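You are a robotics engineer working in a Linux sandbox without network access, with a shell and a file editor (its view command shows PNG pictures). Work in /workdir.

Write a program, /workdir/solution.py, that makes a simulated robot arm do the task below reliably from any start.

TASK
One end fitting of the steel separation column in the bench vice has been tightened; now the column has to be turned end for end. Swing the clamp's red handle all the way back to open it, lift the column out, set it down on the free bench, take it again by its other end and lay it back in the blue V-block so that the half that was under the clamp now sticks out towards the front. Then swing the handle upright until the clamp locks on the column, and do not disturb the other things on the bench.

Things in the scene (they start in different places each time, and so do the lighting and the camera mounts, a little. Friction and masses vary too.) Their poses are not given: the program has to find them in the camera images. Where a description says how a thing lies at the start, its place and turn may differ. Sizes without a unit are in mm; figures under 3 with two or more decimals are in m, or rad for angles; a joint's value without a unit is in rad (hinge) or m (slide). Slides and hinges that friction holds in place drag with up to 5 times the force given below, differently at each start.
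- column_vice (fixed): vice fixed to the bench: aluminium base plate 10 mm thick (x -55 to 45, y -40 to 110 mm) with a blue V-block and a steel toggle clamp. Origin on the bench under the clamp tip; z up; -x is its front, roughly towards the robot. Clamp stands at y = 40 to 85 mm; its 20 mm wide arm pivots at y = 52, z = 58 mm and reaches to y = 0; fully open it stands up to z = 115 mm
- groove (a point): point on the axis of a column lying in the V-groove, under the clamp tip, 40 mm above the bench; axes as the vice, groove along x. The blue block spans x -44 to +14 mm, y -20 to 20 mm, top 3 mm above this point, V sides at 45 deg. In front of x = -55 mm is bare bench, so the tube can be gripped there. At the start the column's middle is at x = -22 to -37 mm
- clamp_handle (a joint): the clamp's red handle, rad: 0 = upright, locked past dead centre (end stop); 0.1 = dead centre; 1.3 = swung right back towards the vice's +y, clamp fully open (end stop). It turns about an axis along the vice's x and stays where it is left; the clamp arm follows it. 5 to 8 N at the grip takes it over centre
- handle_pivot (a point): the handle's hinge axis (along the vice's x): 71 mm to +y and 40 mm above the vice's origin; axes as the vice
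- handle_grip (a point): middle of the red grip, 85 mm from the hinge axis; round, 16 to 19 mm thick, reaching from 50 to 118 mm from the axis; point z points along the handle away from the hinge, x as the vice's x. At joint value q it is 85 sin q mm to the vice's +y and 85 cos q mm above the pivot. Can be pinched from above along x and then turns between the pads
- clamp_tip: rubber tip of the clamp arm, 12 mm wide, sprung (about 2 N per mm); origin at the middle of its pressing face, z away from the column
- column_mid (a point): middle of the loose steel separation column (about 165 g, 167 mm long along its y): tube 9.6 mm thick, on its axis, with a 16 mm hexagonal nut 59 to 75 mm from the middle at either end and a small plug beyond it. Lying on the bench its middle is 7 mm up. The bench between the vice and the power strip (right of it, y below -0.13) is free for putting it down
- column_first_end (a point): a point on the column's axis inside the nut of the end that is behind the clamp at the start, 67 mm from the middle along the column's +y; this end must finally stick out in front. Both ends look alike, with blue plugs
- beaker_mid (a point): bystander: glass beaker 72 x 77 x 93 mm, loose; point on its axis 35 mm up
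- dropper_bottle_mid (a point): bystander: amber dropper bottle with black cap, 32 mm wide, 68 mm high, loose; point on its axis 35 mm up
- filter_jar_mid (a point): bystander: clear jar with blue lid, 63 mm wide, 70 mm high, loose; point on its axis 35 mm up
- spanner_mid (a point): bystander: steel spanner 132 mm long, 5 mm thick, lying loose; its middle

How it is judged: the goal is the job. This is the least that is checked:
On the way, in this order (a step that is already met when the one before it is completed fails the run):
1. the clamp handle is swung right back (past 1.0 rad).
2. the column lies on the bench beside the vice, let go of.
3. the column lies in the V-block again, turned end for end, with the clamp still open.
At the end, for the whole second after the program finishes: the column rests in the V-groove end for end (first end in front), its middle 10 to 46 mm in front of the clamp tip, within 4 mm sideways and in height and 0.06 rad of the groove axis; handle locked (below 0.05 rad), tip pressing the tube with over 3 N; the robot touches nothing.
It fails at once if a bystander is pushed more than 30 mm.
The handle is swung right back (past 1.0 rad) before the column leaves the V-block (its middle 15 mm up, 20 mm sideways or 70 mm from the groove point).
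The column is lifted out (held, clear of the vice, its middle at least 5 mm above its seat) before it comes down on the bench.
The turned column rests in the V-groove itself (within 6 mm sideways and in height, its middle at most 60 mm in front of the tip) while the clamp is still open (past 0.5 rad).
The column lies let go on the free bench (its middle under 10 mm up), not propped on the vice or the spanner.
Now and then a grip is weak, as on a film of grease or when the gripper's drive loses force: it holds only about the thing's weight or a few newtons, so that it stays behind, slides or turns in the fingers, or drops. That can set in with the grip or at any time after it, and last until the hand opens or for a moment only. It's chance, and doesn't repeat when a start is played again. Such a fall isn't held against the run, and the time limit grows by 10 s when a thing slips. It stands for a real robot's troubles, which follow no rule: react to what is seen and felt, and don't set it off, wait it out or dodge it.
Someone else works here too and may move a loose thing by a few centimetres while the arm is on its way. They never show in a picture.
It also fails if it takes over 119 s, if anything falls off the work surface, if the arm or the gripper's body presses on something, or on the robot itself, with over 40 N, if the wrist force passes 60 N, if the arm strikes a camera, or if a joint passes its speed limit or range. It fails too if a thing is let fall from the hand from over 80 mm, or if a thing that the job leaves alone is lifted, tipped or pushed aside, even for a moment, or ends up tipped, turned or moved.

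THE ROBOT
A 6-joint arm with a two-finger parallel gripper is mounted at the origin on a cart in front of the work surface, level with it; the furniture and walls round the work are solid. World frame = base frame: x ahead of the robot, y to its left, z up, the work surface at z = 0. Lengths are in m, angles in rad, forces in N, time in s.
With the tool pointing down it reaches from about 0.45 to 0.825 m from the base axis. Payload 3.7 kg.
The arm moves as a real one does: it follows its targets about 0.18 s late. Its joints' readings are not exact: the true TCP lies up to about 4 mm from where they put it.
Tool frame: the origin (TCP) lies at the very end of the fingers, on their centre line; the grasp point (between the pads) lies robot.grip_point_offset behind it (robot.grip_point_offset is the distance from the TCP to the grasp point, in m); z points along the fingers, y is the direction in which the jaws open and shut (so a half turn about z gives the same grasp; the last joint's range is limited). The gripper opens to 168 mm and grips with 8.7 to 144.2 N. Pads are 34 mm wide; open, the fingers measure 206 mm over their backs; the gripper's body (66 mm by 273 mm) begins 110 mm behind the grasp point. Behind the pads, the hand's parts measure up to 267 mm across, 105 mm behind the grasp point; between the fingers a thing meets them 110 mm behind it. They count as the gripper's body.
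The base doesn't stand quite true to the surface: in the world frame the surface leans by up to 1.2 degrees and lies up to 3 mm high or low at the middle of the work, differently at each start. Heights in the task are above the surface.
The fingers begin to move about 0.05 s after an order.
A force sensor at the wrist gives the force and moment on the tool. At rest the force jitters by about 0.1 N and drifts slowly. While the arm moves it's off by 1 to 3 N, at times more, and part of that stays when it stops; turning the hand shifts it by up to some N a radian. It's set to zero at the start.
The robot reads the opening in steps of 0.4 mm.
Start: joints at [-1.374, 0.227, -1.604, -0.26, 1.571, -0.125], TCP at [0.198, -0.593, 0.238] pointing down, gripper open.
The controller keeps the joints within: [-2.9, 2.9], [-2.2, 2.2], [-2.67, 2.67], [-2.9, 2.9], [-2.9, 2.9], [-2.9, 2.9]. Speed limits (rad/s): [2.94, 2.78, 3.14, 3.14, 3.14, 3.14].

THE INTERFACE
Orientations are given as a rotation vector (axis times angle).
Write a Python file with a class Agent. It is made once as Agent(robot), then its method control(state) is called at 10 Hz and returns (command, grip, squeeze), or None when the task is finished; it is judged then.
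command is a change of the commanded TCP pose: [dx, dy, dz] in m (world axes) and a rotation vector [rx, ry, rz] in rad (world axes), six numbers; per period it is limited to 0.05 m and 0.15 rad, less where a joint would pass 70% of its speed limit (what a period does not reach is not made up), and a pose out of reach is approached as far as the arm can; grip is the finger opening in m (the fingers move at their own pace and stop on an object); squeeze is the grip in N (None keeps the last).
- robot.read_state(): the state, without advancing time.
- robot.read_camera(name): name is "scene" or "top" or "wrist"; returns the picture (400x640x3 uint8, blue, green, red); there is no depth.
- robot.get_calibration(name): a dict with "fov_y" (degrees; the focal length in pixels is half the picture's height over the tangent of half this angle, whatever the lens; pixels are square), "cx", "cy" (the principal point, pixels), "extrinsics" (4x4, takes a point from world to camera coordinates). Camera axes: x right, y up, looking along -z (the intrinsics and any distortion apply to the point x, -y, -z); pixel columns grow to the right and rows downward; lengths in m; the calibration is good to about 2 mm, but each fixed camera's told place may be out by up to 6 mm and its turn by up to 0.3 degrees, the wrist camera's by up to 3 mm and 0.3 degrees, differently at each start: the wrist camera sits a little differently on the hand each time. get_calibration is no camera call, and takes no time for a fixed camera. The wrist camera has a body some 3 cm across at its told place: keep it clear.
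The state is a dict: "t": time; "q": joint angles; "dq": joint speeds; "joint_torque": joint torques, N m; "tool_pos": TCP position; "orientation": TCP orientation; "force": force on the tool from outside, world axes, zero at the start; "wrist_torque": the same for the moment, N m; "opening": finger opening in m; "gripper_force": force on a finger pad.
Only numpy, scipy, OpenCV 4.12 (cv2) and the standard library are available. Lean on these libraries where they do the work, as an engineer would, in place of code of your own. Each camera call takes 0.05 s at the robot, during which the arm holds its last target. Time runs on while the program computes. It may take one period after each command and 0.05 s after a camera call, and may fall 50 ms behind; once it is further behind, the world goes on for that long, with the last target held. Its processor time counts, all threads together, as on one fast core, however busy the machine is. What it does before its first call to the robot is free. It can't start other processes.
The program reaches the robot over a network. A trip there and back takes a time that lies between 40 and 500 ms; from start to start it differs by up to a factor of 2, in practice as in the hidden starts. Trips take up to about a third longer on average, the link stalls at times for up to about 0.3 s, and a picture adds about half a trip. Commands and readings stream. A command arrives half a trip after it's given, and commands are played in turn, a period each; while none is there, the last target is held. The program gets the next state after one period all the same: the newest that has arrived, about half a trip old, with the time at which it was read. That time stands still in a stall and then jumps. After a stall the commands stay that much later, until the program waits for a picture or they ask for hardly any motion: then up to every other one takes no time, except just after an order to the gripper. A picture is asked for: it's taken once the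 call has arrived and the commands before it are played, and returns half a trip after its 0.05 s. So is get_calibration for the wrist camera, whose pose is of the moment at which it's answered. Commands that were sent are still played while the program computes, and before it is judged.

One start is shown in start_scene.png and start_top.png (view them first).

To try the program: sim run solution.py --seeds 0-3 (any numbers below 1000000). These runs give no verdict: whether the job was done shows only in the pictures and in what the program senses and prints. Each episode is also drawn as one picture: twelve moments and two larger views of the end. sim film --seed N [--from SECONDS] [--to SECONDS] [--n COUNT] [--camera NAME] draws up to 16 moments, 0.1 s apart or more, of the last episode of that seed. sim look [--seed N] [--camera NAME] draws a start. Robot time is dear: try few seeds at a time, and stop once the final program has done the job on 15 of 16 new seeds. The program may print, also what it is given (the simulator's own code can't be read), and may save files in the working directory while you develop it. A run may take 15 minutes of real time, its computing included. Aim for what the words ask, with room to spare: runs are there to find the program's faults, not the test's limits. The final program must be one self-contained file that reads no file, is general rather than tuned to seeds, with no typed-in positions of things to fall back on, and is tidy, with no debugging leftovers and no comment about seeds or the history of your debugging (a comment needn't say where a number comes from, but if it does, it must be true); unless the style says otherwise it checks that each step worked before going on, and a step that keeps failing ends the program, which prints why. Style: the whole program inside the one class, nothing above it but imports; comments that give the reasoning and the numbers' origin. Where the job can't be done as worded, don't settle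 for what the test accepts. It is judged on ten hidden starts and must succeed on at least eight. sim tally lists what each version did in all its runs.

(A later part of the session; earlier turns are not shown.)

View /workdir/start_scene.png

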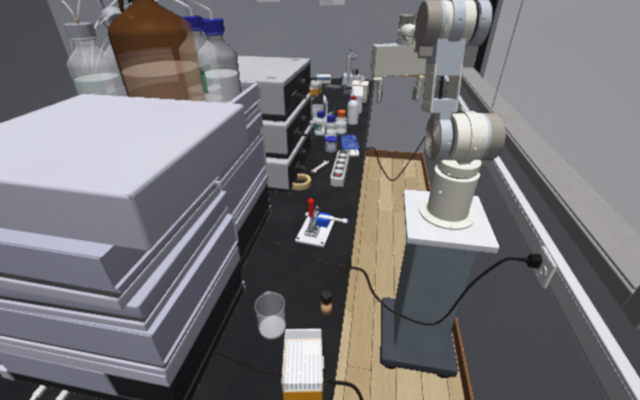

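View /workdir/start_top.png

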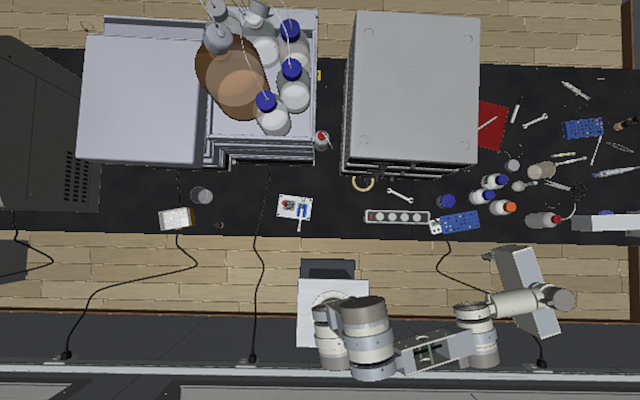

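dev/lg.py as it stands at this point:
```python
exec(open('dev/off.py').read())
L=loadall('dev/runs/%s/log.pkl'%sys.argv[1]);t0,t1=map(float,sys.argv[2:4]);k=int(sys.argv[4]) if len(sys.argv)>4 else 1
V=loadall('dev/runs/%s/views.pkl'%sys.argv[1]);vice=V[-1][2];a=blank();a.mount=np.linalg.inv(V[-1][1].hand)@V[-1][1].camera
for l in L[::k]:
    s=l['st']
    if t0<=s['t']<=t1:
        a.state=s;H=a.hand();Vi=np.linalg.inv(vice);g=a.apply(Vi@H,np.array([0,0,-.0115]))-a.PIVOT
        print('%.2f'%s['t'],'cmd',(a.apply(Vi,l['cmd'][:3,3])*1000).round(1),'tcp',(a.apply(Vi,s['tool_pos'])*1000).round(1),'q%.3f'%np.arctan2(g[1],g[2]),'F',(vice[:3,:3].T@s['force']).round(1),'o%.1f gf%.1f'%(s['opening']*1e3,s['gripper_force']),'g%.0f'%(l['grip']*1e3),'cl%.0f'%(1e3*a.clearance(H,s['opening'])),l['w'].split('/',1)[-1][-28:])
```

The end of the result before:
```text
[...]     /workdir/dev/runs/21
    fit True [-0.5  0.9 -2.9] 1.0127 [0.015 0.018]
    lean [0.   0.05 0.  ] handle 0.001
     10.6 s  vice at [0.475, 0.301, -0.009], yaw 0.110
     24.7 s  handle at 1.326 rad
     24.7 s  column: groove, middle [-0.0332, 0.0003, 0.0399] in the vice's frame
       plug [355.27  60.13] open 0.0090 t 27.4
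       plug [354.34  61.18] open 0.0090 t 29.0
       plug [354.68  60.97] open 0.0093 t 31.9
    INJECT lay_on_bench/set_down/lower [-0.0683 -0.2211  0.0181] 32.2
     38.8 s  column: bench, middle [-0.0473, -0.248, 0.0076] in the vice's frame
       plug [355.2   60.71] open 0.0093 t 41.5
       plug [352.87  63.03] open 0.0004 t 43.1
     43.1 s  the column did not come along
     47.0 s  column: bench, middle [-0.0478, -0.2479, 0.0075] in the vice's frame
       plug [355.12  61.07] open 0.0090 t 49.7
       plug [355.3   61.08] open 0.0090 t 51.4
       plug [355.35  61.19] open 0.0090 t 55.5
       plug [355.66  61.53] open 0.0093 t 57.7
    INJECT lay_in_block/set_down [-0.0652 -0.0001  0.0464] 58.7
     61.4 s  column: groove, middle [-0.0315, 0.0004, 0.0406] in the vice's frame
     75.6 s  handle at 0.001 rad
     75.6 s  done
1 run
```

```bash
cd /workdir && python3 dev/lg.py 21 32 34.4 2 | cut -c1-150; echo; python3 dev/lg.py 21 58.6 60.4 2 | cut -c1-150; echo; python3 dev/lg.py 20 31 38.5 4 | cut -c1-150; python3 -m pyflakes solution.py 2>&1 | head; awk 'length>115' solution.py
```

```bash
cd /workdir && sim run solution.py --seeds 400-407 | grep -v "drawn\|printed"
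```

```text
32.04 cmd [ -68.4 -221.1   19.2] tcp [ -68.4 -221.1   21.1] q-1.596 F [-0.4  0.5 -2. ] o9.3 gf9.0 g9 cl78 lay_on_bench/set_down/lower
32.27 cmd [ -68.3 -221.1   16.9] tcp [ -68.4 -221.1   21. ] q-1.596 F [-0.5  0.4 -1.8] o9.3 gf9.0 g9 cl78 lay_on_bench/set_down/lower
32.46 cmd [ -68.3 -221.    14.8] tcp [ -68.2 -221.1   20.9] q-1.597 F [-0.7  0.4 -1.7] o9.3 gf9.0 g9 cl78 lay_on_bench/set_down/lower
32.67 cmd [ -68.3 -221.    14.8] tcp [ -68.  -221.2   19.4] q-1.602 F [-0.4  0.4  0.2] o11.6 gf0.0 g20 cl78 lay_on_bench/release/wait
32.87 cmd [ -68.3 -221.    16. ] tcp [ -68.3 -221.1   17. ] q-1.610 F [0.1 0.  0.7] o9.3 gf0.0 g20 cl78 lay_on_bench/release/travel
33.10 cmd [ -68.5 -221.2   24.8] tcp [ -68.4 -221.1   15. ] q-1.617 F [-0.4  0.3  0. ] o17.6 gf0.0 g20 cl78 lay_on_bench/release/travel
33.30 cmd [ -68.6 -221.3   34.8] tcp [ -68.2 -221.1   14.9] q-1.617 F [-0.2  0.5  0.4] o19.8 gf0.0 g20 cl78 lay_on_bench/release/travel
33.50 cmd [ -68.8 -221.5   43.5] tcp [ -69.3 -221.    15.7] q-1.615 F [-0.9  0.  -0.5] o19.8 gf0.0 g20 cl78 lay_on_bench/release/travel
33.62 cmd [ -68.8 -221.5   44.8] tcp [ -69.9 -221.    19.7] q-1.601 F [-1.5  0.9  0.1] o19.8 gf0.0 g60 cl79 bench/release/look/look/wait
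33.90 cmd [ -68.8 -221.5   44.8] tcp [ -68.3 -221.4   34.9] q-1.549 F [-0.1 -0.8 -0.4] o19.8 gf0.0 g60 cl78 bench/release/look/look/wait
34.09 cmd [ -68.8 -221.5   44.8] tcp [ -68.5 -221.5   41.5] q-1.526 F [-1.1  0.4 -0.6] o19.8 gf0.0 g60 cl78 bench/release/look/look/wait

58.67 cmd [-65.2  -0.2  46.7] tcp [-65.   -0.1  51. ] q-1.264 F [-1.1 -0.1 -1.5] o9.3 gf9.0 g9 cl130 lay_in_block/set_down
58.88 cmd [-65.2  -0.1  46.1] tcp [-65.2  -0.2  48.2] q-1.301 F [-1.3  0.3 -1.6] o9.3 gf9.0 g9 cl130 lay_in_block/set_down
59.08 cmd [-65.1  -0.1  45.5] tcp [-65.2  -0.2  47.1] q-1.315 F [-1.2  0.6 -1.4] o9.3 gf9.0 g9 cl130 lay_in_block/set_down
59.27 cmd [-65.1  -0.1  45.2] tcp [-64.8  -0.   47.1] q-1.315 F [-1.1  0.   0.7] o11.6 gf0.0 g21 cl130 lay_in_block/release/wait
59.48 cmd [-65.1  -0.1  45.2] tcp [-65.   -0.1  46.4] q-1.325 F [-1.2  0.3  0.4] o9.3 gf0.0 g21 cl130 lay_in_block/release/wait
59.68 cmd [-65.2  -0.2  50.2] tcp [-65.1  -0.1  45.6] q-1.335 F [-0.9  0.3  0. ] o9.0 gf0.0 g21 cl130 lay_in_block/release/travel
59.88 cmd [-65.4  -0.4  60.2] tcp [-65.2  -0.1  45.2] q-1.340 F [-1.2  0.3  0.2] o20.2 gf0.0 g21 cl130 lay_in_block/release/travel
60.08 cmd [-65.6  -0.5  70.2] tcp [-65.1  -0.1  45.3] q-1.339 F [-1.1  0.5  0.2] o20.6 gf0.0 g21 cl130 lay_in_block/release/travel
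60.26 cmd [-65.6  -0.6  75.2] tcp [-66.7  -0.7  47.6] q-1.311 F [-1.8  0.7 -1.1] o20.6 gf0.0 g21 cl131 lay_in_block/release/travel

31.85 cmd [ -51.8 -178.9   19.2] tcp [ -51.8 -178.8   21. ] q-1.601 F [ 0.7 -0.2 -1.6] o9.3 gf9.0 g9 cl74 lay_on_bench/set_down/lower
32.25 cmd [ -51.8 -178.9   14.8] tcp [ -51.7 -178.8   20.8] q-1.601 F [ 0.6 -0.1 -1.4] o9.3 gf9.0 g9 cl74 lay_on_bench/set_down/lower
32.66 cmd [ -51.8 -178.9   13.7] tcp [ -51.2 -178.9   17.2] q-1.616 F [ 0.9  0.3 -1.1] o9.3 gf9.0 g9 cl73 lay_on_bench/set_down
33.06 cmd [ -51.8 -178.9   12.5] tcp [ -51.8 -178.9   14.1] q-1.628 F [ 0.5  0.3 -1.4] o9.3 gf9.0 g9 cl74 lay_on_bench/set_down
33.42 cmd [ -51.8 -178.9   11.3] tcp [ -51.8 -178.9   13.3] q-1.632 F [ 0.8  0.  -1.3] o9.3 gf9.0 g9 cl74 lay_on_bench/set_down
33.84 cmd [ -51.8 -178.9   10.1] tcp [ -51.8 -178.8   12. ] q-1.637 F [ 0.8  0.1 -1.1] o9.3 gf9.0 g9 cl74 lay_on_bench/set_down
34.23 cmd [ -51.9 -178.9    8.9] tcp [ -51.8 -178.9   10.8] q-1.641 F [ 0.8 -0.  -1.2] o9.3 gf9.0 g9 cl74 lay_on_bench/set_down
34.64 cmd [ -51.9 -178.9    8. ] tcp [ -51.8 -178.9    9.6] q-1.646 F [ 0.7  0.1 -1.1] o9.3 gf9.0 g9 cl74 lay_on_bench/set_down
35.03 cmd [ -51.9 -178.9    7.4] tcp [ -51.8 -178.9    8.4] q-1.651 F [ 0.5 -0.2 -1.2] o9.3 gf9.0 g9 cl74 lay_on_bench/set_down
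35.46 cmd [ -51.9 -178.9    6.8] tcp [ -51.8 -178.9    7.8] q-1.654 F [ 0.4  0.  -1.4] o9.3 gf9.0 g9 cl74 lay_on_bench/set_down
35.85 cmd [ -51.9 -178.9    6.2] tcp [ -51.8 -178.9    7.2] q-1.656 F [ 0.   0.1 -1.4] o9.3 gf9.0 g9 cl74 lay_on_bench/set_down
36.21 cmd [ -51.9 -178.9    5.6] tcp [ -51.9 -178.9    6.6] q-1.658 F [ 0.2  0.4 -1.4] o9.3 gf9.0 g9 cl74 lay_on_bench/set_down
36.61 cmd [ -51.9 -178.9    5. ] tcp [ -51.9 -178.9    6. ] q-1.661 F [ 0.2  0.6 -1.5] o9.3 gf9.0 g9 cl74 lay_on_bench/set_down
37.04 cmd [ -51.9 -178.9    4.4] tcp [ -51.9 -178.9    5.4] q-1.663 F [ 0.3  0.8 -1.6] o9.3 gf9.0 g9 cl74 lay_on_bench/set_down
37.42 cmd [ -51.9 -178.9    3.8] tcp [ -51.8 -178.9    4.9] q-1.665 F [ 0.4  0.3 -1.5] o9.3 gf9.0 g9 cl74 lay_on_bench/set_down
37.83 cmd [ -51.9 -178.9    3.2] tcp [ -51.8 -178.9    4.2] q-1.668 F [ 0.3  0.4 -1.5] o9.3 gf9.0 g9 cl74 lay_on_bench/set_down
38.26 cmd [ -51.9 -178.9    3.9] tcp [ -51.5 -178.9    3.9] q-1.669 F [-5.1  1.6  9.6] o9.3 gf9.0 g19 cl74 lay_on_bench/release/wait
```

```text
seed 400: ran (76.77 s, 0.27 s of it while the program computed)
  peaks (forces smoothed over 0.04 s; joint_speed as a share of its limit): {'wrist_N': 24.97, 'joint_speed': 0.43}
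     10.3 s  vice at [0.483, 0.248, 0.0], yaw -0.070
     24.1 s  handle at 1.309 rad
     24.1 s  column: groove, middle [-0.0323, 0.0002, 0.0397] in the vice's frame
     42.5 s  column: bench, middle [-0.0132, -0.2123, 0.0071] in the vice's frame
     61.0 s  column: groove, middle [-0.0308, 0.0004, 0.0405] in the vice's frame
     75.3 s  handle at -0.001 rad
     75.3 s  done
seed 401: ran (73.98 s, 0.28 s of it while the program computed)
  peaks (forces smoothed over 0.04 s; joint_speed as a share of its limit): {'wrist_N': 22.05, 'joint_speed': 0.44}
      9.3 s  vice at [0.447, 0.19, -0.003], yaw 0.214
     23.0 s  handle at 1.297 rad
     23.0 s  column: groove, middle [-0.0237, -0.0, 0.04] in the vice's frame
     40.8 s  column: bench, middle [-0.0315, -0.1829, 0.0073] in the vice's frame
     58.5 s  column: groove, middle [-0.0313, -0.0, 0.0402] in the vice's frame
     72.6 s  handle at -0.002 rad
     72.6 s  done
seed 402: ran (81.96 s, 0.28 s of it while the program computed)
  peaks (forces smoothed over 0.04 s; joint_speed as a share of its limit): {'wrist_N': 20.31, 'joint_speed': 0.43}
      9.7 s  vice at [0.525, 0.294, -0.004], yaw -0.113
     23.2 s  handle at 1.315 rad
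     23.2 s  column: groove, middle [-0.0242, -0.0001, 0.0393] in the vice's frame
     41.1 s  column: bench, middle [-0.0416, -0.251, 0.0066] in the vice's frame
     45.0 s  the column did not come along
     48.4 s  column: bench, middle [-0.0416, -0.2509, 0.0065] in the vice's frame
     66.6 s  column: groove, middle [-0.0314, 0.0001, 0.0402] in the vice's frame
     80.6 s  handle at 0.000 rad
     80.6 s  done
seed 403: ran (77.89 s, 0.28 s of it while the program computed)
  peaks (forces smoothed over 0.04 s; joint_speed as a share of its limit): {'wrist_N': 24.53, 'joint_speed': 0.44}
     10.3 s  vice at [0.484, 0.305, -0.005], yaw 0.236
     24.4 s  handle at 1.305 rad
     24.4 s  column: groove, middle [-0.0283, -0.0001, 0.0396] in the vice's frame
     43.3 s  column: bench, middle [-0.0884, -0.2416, 0.0069] in the vice's frame
     61.9 s  column: groove, middle [-0.0308, 0.0001, 0.0405] in the vice's frame
     76.5 s  handle at -0.002 rad
     76.5 s  done
seed 404: ran (76.94 s, 0.28 s of it while the program computed)
  peaks (forces smoothed over 0.04 s; joint_speed as a share of its limit): {'wrist_N': 27.07, 'joint_speed': 0.43}
     10.1 s  vice at [0.444, 0.264, -0.006], yaw 0.036
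     23.9 s  handle at 1.306 rad
     23.9 s  column: groove, middle [-0.0311, -0.0, 0.0397] in the vice's frame
     42.4 s  column: bench, middle [0.0034, -0.2185, 0.007] in the vice's frame
     61.2 s  column: groove, middle [-0.0309, 0.0001, 0.0403] in the vice's frame
     75.5 s  handle at -0.001 rad
     75.5 s  done
seed 405: ran (80.52 s, 0.24 s of it while the program computed)
  peaks (forces smoothed over 0.04 s; joint_speed as a share of its limit): {'wrist_N': 22.33, 'joint_speed': 0.43}
      9.0 s  vice at [0.477, 0.175, -0.005], yaw 0.230
     22.7 s  handle at 1.316 rad
     22.7 s  column: groove, middle [-0.0282, 0.0, 0.0399] in the vice's frame
     40.5 s  column: bench, middle [-0.0612, -0.169, 0.0071] in the vice's frame
     44.3 s  the column did not come along
     47.8 s  column: bench, middle [-0.0611, -0.1689, 0.0071] in the vice's frame
     65.1 s  column: groove, middle [-0.031, 0.0, 0.0406] in the vice's frame
     79.1 s  handle at -0.003 rad
     79.1 s  done
seed 406: ran (74.76 s, 0.25 s of it while the program computed)
  peaks (forces smoothed over 0.04 s; joint_speed as a share of its limit): {'wrist_N': 25.76, 'joint_speed': 0.44}
      9.4 s  vice at [0.478, 0.148, -0.001], yaw -0.005
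     23.1 s  handle at 1.303 rad
     23.1 s  column: groove, middle [-0.0225, -0.0, 0.0398] in the vice's frame
     41.2 s  column: bench, middle [-0.0215, -0.1596, 0.007] in the vice's frame
     59.1 s  column: groove, middle [-0.0309, 0.0001, 0.0406] in the vice's frame
     73.3 s  handle at -0.000 rad
     73.3 s  done
seed 407: ran (76.63 s, 0.26 s of it while the program computed)
  peaks (forces smoothed over 0.04 s; joint_speed as a share of its limit): {'wrist_N': 26.57, 'joint_speed': 0.44}
     10.0 s  vice at [0.495, 0.135, -0.005], yaw -0.002
     23.9 s  handle at 1.301 rad
     23.9 s  column: groove, middle [-0.0363, -0.0001, 0.0396] in the vice's frame
     42.2 s  column: bench, middle [-0.0395, -0.1503, 0.0066] in the vice's frame
     60.8 s  column: groove, middle [-0.0309, 0.0001, 0.0405] in the vice's frame
     75.2 s  handle at -0.001 rad
     75.2 s  done
8 run
```

```bash
cd /workdir && sim run solution.py --seeds 408-415 | grep -v "drawn\|printed"; sim tally | tail -6; ls -t pics | head -3
```

```text
seed 408: ran (71.57 s, 0.25 s of it while the program computed)
  peaks (forces smoothed over 0.04 s; joint_speed as a share of its limit): {'wrist_N': 24.45, 'joint_speed': 0.5}
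     10.1 s  vice at [0.498, 0.118, -0.005], yaw -0.285
     24.1 s  handle at 1.302 rad
     24.1 s  column: groove, middle [-0.0302, 0.0002, 0.0393] in the vice's frame
     42.5 s  column: bench, middle [-0.0027, -0.1401, 0.0066] in the vice's frame
     53.7 s  the column has shifted in the fingers
     55.8 s  column: groove, middle [-0.0319, 0.0003, 0.0398] in the vice's frame
     70.1 s  handle at 0.002 rad
     70.1 s  done
seed 409: ran (74.98 s, 0.24 s of it while the program computed)
  peaks (forces smoothed over 0.04 s; joint_speed as a share of its limit): {'wrist_N': 22.76, 'joint_speed': 0.43}
      9.6 s  vice at [0.46, 0.211, -0.005], yaw 0.224
     23.3 s  handle at 1.299 rad
     23.3 s  column: groove, middle [-0.0343, -0.0001, 0.0398] in the vice's frame
     41.7 s  column: bench, middle [-0.0478, -0.1908, 0.0075] in the vice's frame
     59.4 s  column: groove, middle [-0.0309, -0.0001, 0.0402] in the vice's frame
     73.6 s  handle at -0.001 rad
     73.6 s  done
seed 410: ran (87.84 s, 0.25 s of it while the program computed)
  peaks (forces smoothed over 0.04 s; joint_speed as a share of its limit): {'wrist_N': 22.82, 'joint_speed': 0.47}
     10.6 s  vice at [0.512, 0.322, 0.001], yaw -0.031
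     24.4 s  handle at 1.299 rad
     24.4 s  column: groove, middle [-0.031, 0.0001, 0.0398] in the vice's frame
     43.4 s  column: bench, middle [-0.0487, -0.2735, 0.0063] in the vice's frame
     49.3 s  the column has dropped
     53.8 s  column: bench, middle [-0.0655, -0.2658, 0.006] in the vice's frame
     72.1 s  column: groove, middle [-0.0311, 0.0003, 0.0406] in the vice's frame
     86.4 s  handle at -0.001 rad
     86.4 s  done
seed 411: ran (78.43 s, 0.27 s of it while the program computed)
  peaks (forces smoothed over 0.04 s; joint_speed as a share of its limit): {'wrist_N': 23.98, 'joint_speed': 0.43}
     10.7 s  vice at [0.43, 0.308, -0.007], yaw 0.152
     24.6 s  handle at 1.309 rad
     24.6 s  column: groove, middle [-0.0239, -0.0002, 0.0396] in the vice's frame
     43.5 s  column: bench, middle [-0.0135, -0.2602, 0.0073] in the vice's frame
     62.6 s  column: groove, middle [-0.0309, 0.0001, 0.0404] in the vice's frame
     77.0 s  handle at 0.000 rad
     77.0 s  done
seed 412: ran (78.62 s, 0.25 s of it while the program computed)
  peaks (forces smoothed over 0.04 s; joint_speed as a share of its limit): {'wrist_N': 20.95, 'joint_speed': 0.5}
     10.6 s  vice at [0.475, 0.207, -0.004], yaw -0.235
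     24.6 s  handle at 1.308 rad
     24.6 s  column: groove, middle [-0.0275, 0.0001, 0.0401] in the vice's frame
     43.5 s  column: bench, middle [0.0263, -0.1926, 0.0072] in the vice's frame
     62.6 s  column: groove, middle [-0.0308, 0.0004, 0.0407] in the vice's frame
     77.1 s  handle at 0.001 rad
     77.1 s  done
seed 413: ran (78.59 s, 0.23 s of it while the program computed)
  peaks (forces smoothed over 0.04 s; joint_speed as a share of its limit): {'wrist_N': 23.45, 'joint_speed': 0.47}
     10.5 s  vice at [0.473, 0.222, -0.0], yaw -0.252
     24.5 s  handle at 1.310 rad
     24.5 s  column: groove, middle [-0.0223, -0.0, 0.0393] in the vice's frame
     43.2 s  column: bench, middle [0.0335, -0.1996, 0.0066] in the vice's frame
     62.6 s  column: groove, middle [-0.0311, 0.0004, 0.0401] in the vice's frame
     77.2 s  handle at -0.000 rad
     77.2 s  done
seed 414: ran (74.12 s, 0.25 s of it while the program computed)
  peaks (forces smoothed over 0.04 s; joint_speed as a share of its limit): {'wrist_N': 25.79, 'joint_speed': 0.43}
      9.6 s  vice at [0.421, 0.192, -0.004], yaw 0.008
     23.2 s  handle at 1.311 rad
     23.2 s  column: groove, middle [-0.0305, -0.0001, 0.0394] in the vice's frame
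     40.8 s  column: bench, middle [0.0328, -0.1818, 0.0078] in the vice's frame
     58.6 s  column: groove, middle [-0.0308, 0.0001, 0.0401] in the vice's frame
     72.7 s  handle at 0.001 rad
     72.7 s  done
seed 415: ran (69.1 s, 0.28 s of it while the program computed)
  peaks (forces smoothed over 0.04 s; joint_speed as a share of its limit): {'wrist_N': 20.69, 'joint_speed': 0.44}
      9.4 s  vice at [0.529, 0.237, -0.002], yaw 0.243
     22.8 s  handle at 1.299 rad
     22.8 s  column: groove, middle [-0.0317, -0.0, 0.0403] in the vice's frame
     30.3 s  the column has shifted in the fingers
     36.3 s  column: bench, middle [-0.1222, -0.1852, 0.0071] in the vice's frame
     53.8 s  column: groove, middle [-0.031, 0.0001, 0.0409] in the vice's frame
     67.7 s  handle at -0.001 rad
     67.7 s  done
8 run
version 15, dev/run.py: 1 runs, on seeds 201; peak wrist force 21 N, highest fall 0 mm, largest shift of a thing to be left alone 0 mm
version 16, solution.py: 16 runs, on seeds 300-315; peak wrist force 61 N, highest fall 1 mm, largest shift of a thing to be left alone 0 mm
version 17, dev/run.py: 1 runs, on seeds 314; peak wrist force 22 N, highest fall 0 mm, largest shift of a thing to be left alone 0 mm
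version 18, dev/run.py: 1 runs, on seeds 314; peak wrist force 22 N, highest fall 0 mm, largest shift of a thing to be left alone 0 mm
version 19, dev/run.py: 1 runs, on seeds 310; peak wrist force 24 N, highest fall 4 mm, largest shift of a thing to be left alone 0 mm
version 20, solution.py as it stands: 16 runs, on seeds 400-415; peak wrist force 27 N, highest fall 3 mm, largest shift of a thing to be left alone 0 mm
film_65_415.png
film_65_414.png
film_65_413.png
```

View /workdir/pics/film_65_410.png

View /workdir/pics/film_65_408.png

```bash
cd /workdir && sed -n 1,72p solution.py; grep -n -i "seed\|debug\|open(" solution.py
```

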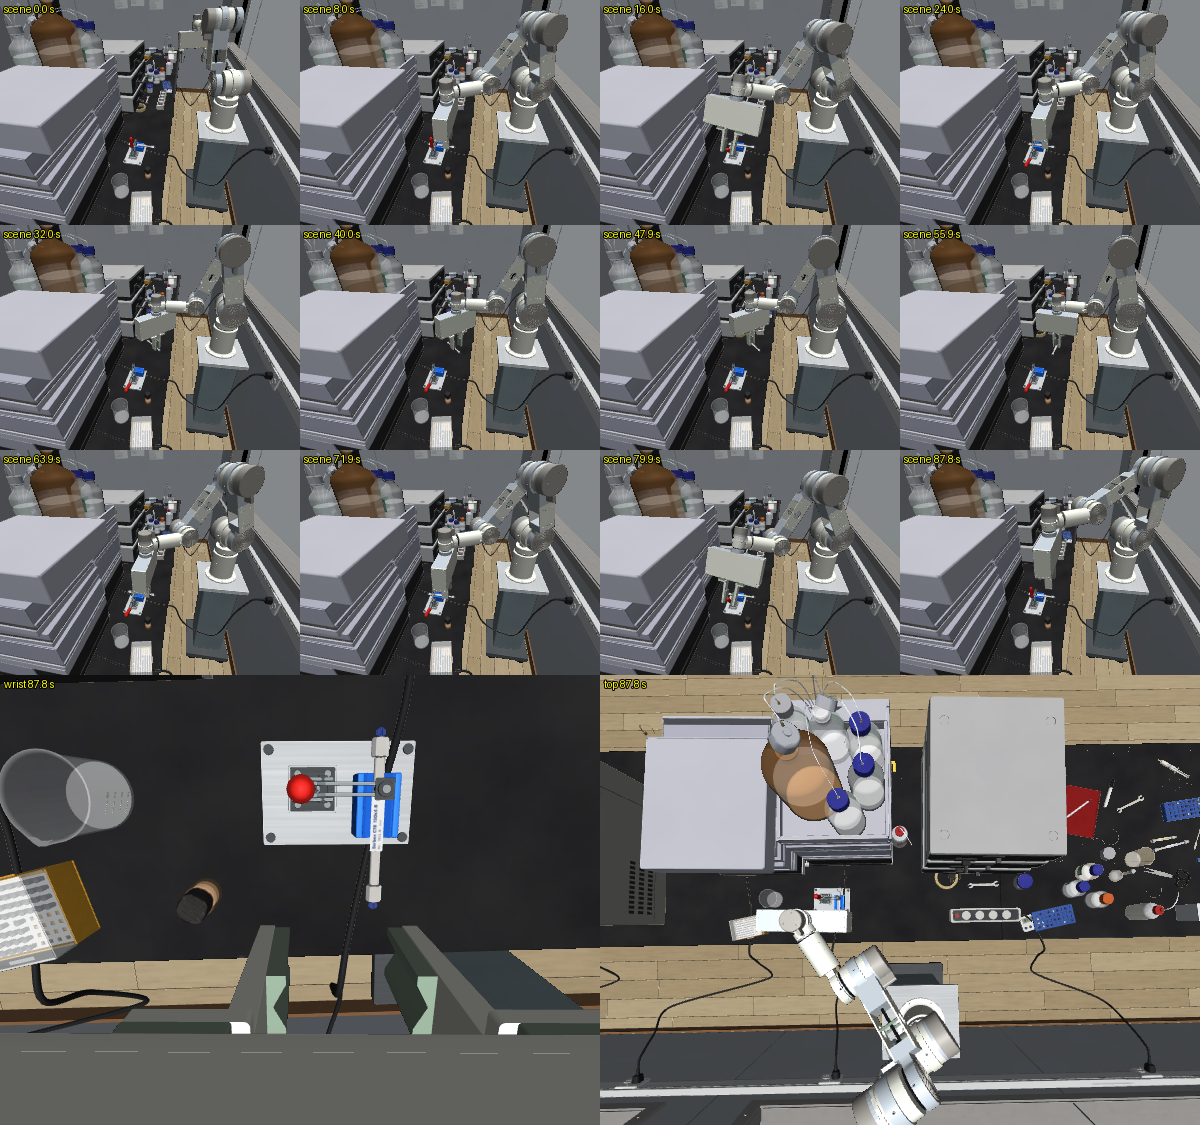

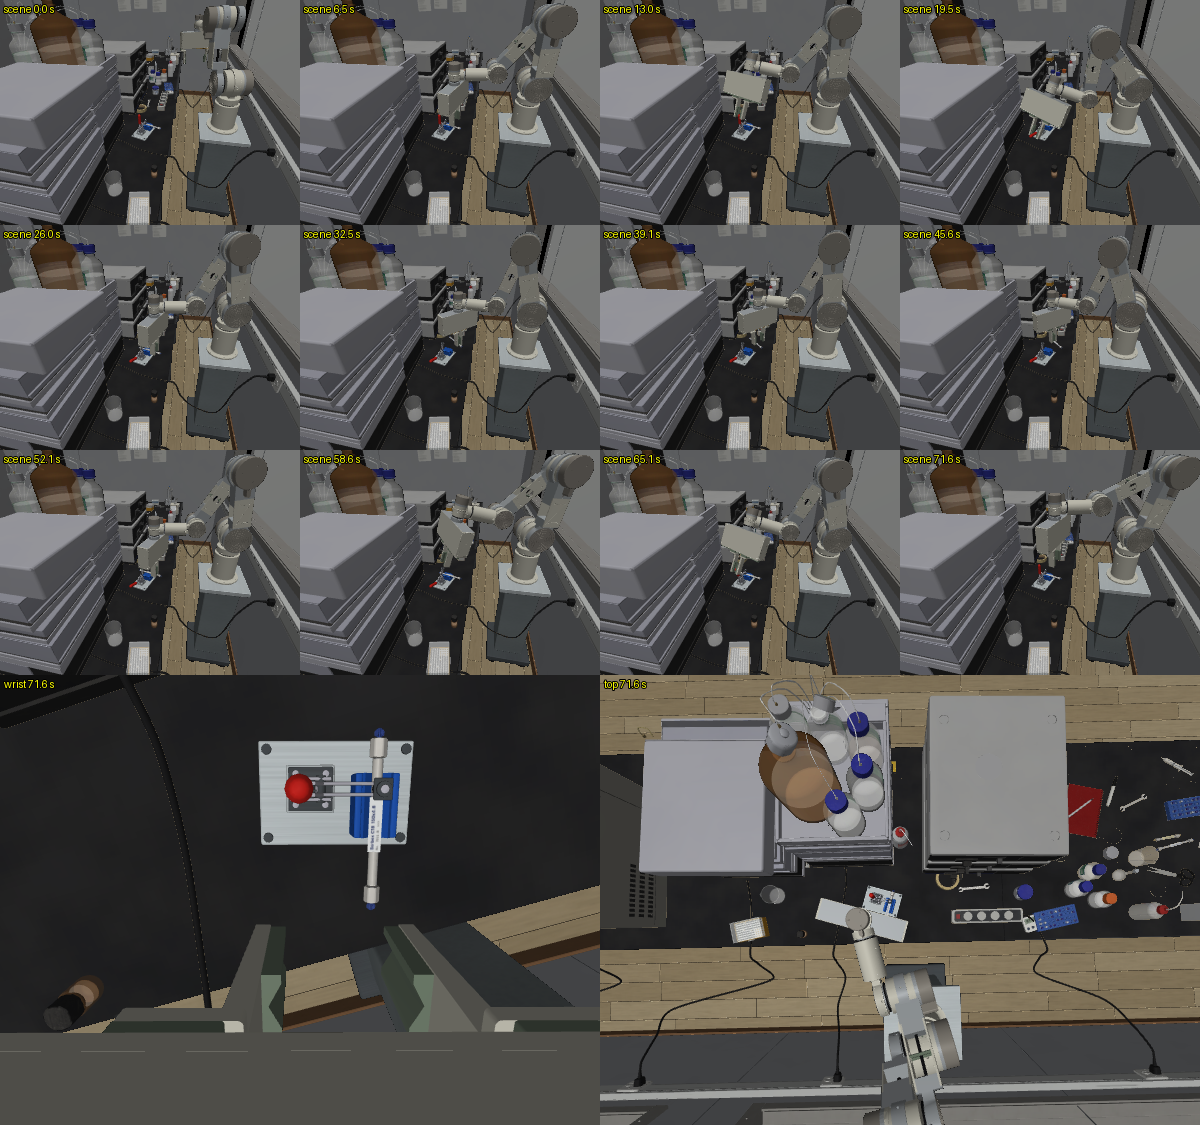

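```text
import itertools
from types import SimpleNamespace

import cv2
import numpy as np
from scipy.ndimage import center_of_mass
from scipy.optimize import least_squares
from scipy.spatial.transform import Rotation, Slerp


class Agent:
    """Turns the separation column end for end in its vice.

    The job is a generator that yields one command a period. Poses are 4x4 matrices, lengths
    in m. The top camera only finds the vice; all else is measured with the wrist camera, whose
    mount is calibrated on the fingers. The arm is stiff (60 N/mm measured against the bench)
    and its readings come late, so whatever may touch something rigid is held lightly: the
    fingers then give way before the wrist force is anywhere near its limit.
    """

    PERIOD = 0.1

    # The vice in its own frame and the column, from the task's description.
    PLATE = np.array([[-0.055, -0.04], [0.045, -0.04], [0.045, 0.11], [-0.055, 0.11]])
    PLATE_TOP = 0.01
    SOLIDS = np.array([[-0.055, 0.045, -0.04, 0.11, 0.010],     # x, x, y, y, top: plate,
                       [-0.044, 0.014, -0.02, 0.02, 0.043],     # V-block,
                       [-0.020, 0.020, 0.030, 0.19, 0.115]])    # open clamp and handle, generously
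    BLOCK_FRONT = -0.044
    GROOVE_Z = 0.04
    PIVOT = np.array([0.0, 0.071, 0.04])
    HANDLE_BALL = 0.1085    # centre of the grip's round end: 118 mm less half of 19 mm
    HANDLE_SHAFT = 0.068    # the nearest to the hinge that the pads are wholly on the grip
    HANDLE_CLEAR = 0.045    # drawn back this far from a pinch, the fingers are 24 mm off the grip
    HANDLE_STOP = 1.3
    LYING_Z = 0.007
    NUT_START = 0.059
    FREE_BENCH_END = -0.13

    # A plug's blob lies PLUG from the column's middle; seen over its nut, whose shoulder hides
    # the inner part, it seems further out by PLUG_SHIFT (half the nut's radius) times the tangent
    # of the viewing angle. PLUG is set so that a column in the groove is measured 40 mm up.
    PLUG = 0.0793
    PLUG_SHIFT = 0.0037

    # The hand. Pad and finger sizes are the task's.
    PAD = 0.017
    FINGER = 0.019
    CAMERA_BODY = 0.02
    LOOK_OPENING = 0.06     # both plugs show between the fingers
    TUBE_OPENING = 0.028    # 6 mm to spare on either side of a nut ...
    HANDLE_OPENING = 0.032  # ... and of the handle
    CARRY_SQUEEZE = 30.0
    LIGHT_SQUEEZE = 9.0     # about the gripper's least, and still holds the column level

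    # The column is held GRIP_OFFSET from its middle and GRIP_DEPTH above the TCP. The fingertips
    # were found to meet the bench with the TCP as much as 1.5 mm up, so that leaves them 2.5 mm.
    # With the middle at SEAT_X (10 to 46 mm in front of the tip is allowed) the pads clear the
    # block by 4 mm.
    GRIP_OFFSET = 0.034
    GRIP_DEPTH = 0.003
    SEAT_X = -0.031
    LIFT = 0.017            # the nuts pass 6 mm above the block

    # With the hand this far above a set-down, its fingertips still clear a column that has
    # fallen out. A slipping column is let go here, and a well held one goes on slowly.
    SLIP_GAP = 0.01

    # ------------------------------------------------------------------ interface

    def __init__(self, robot):
        self.robot = robot
```

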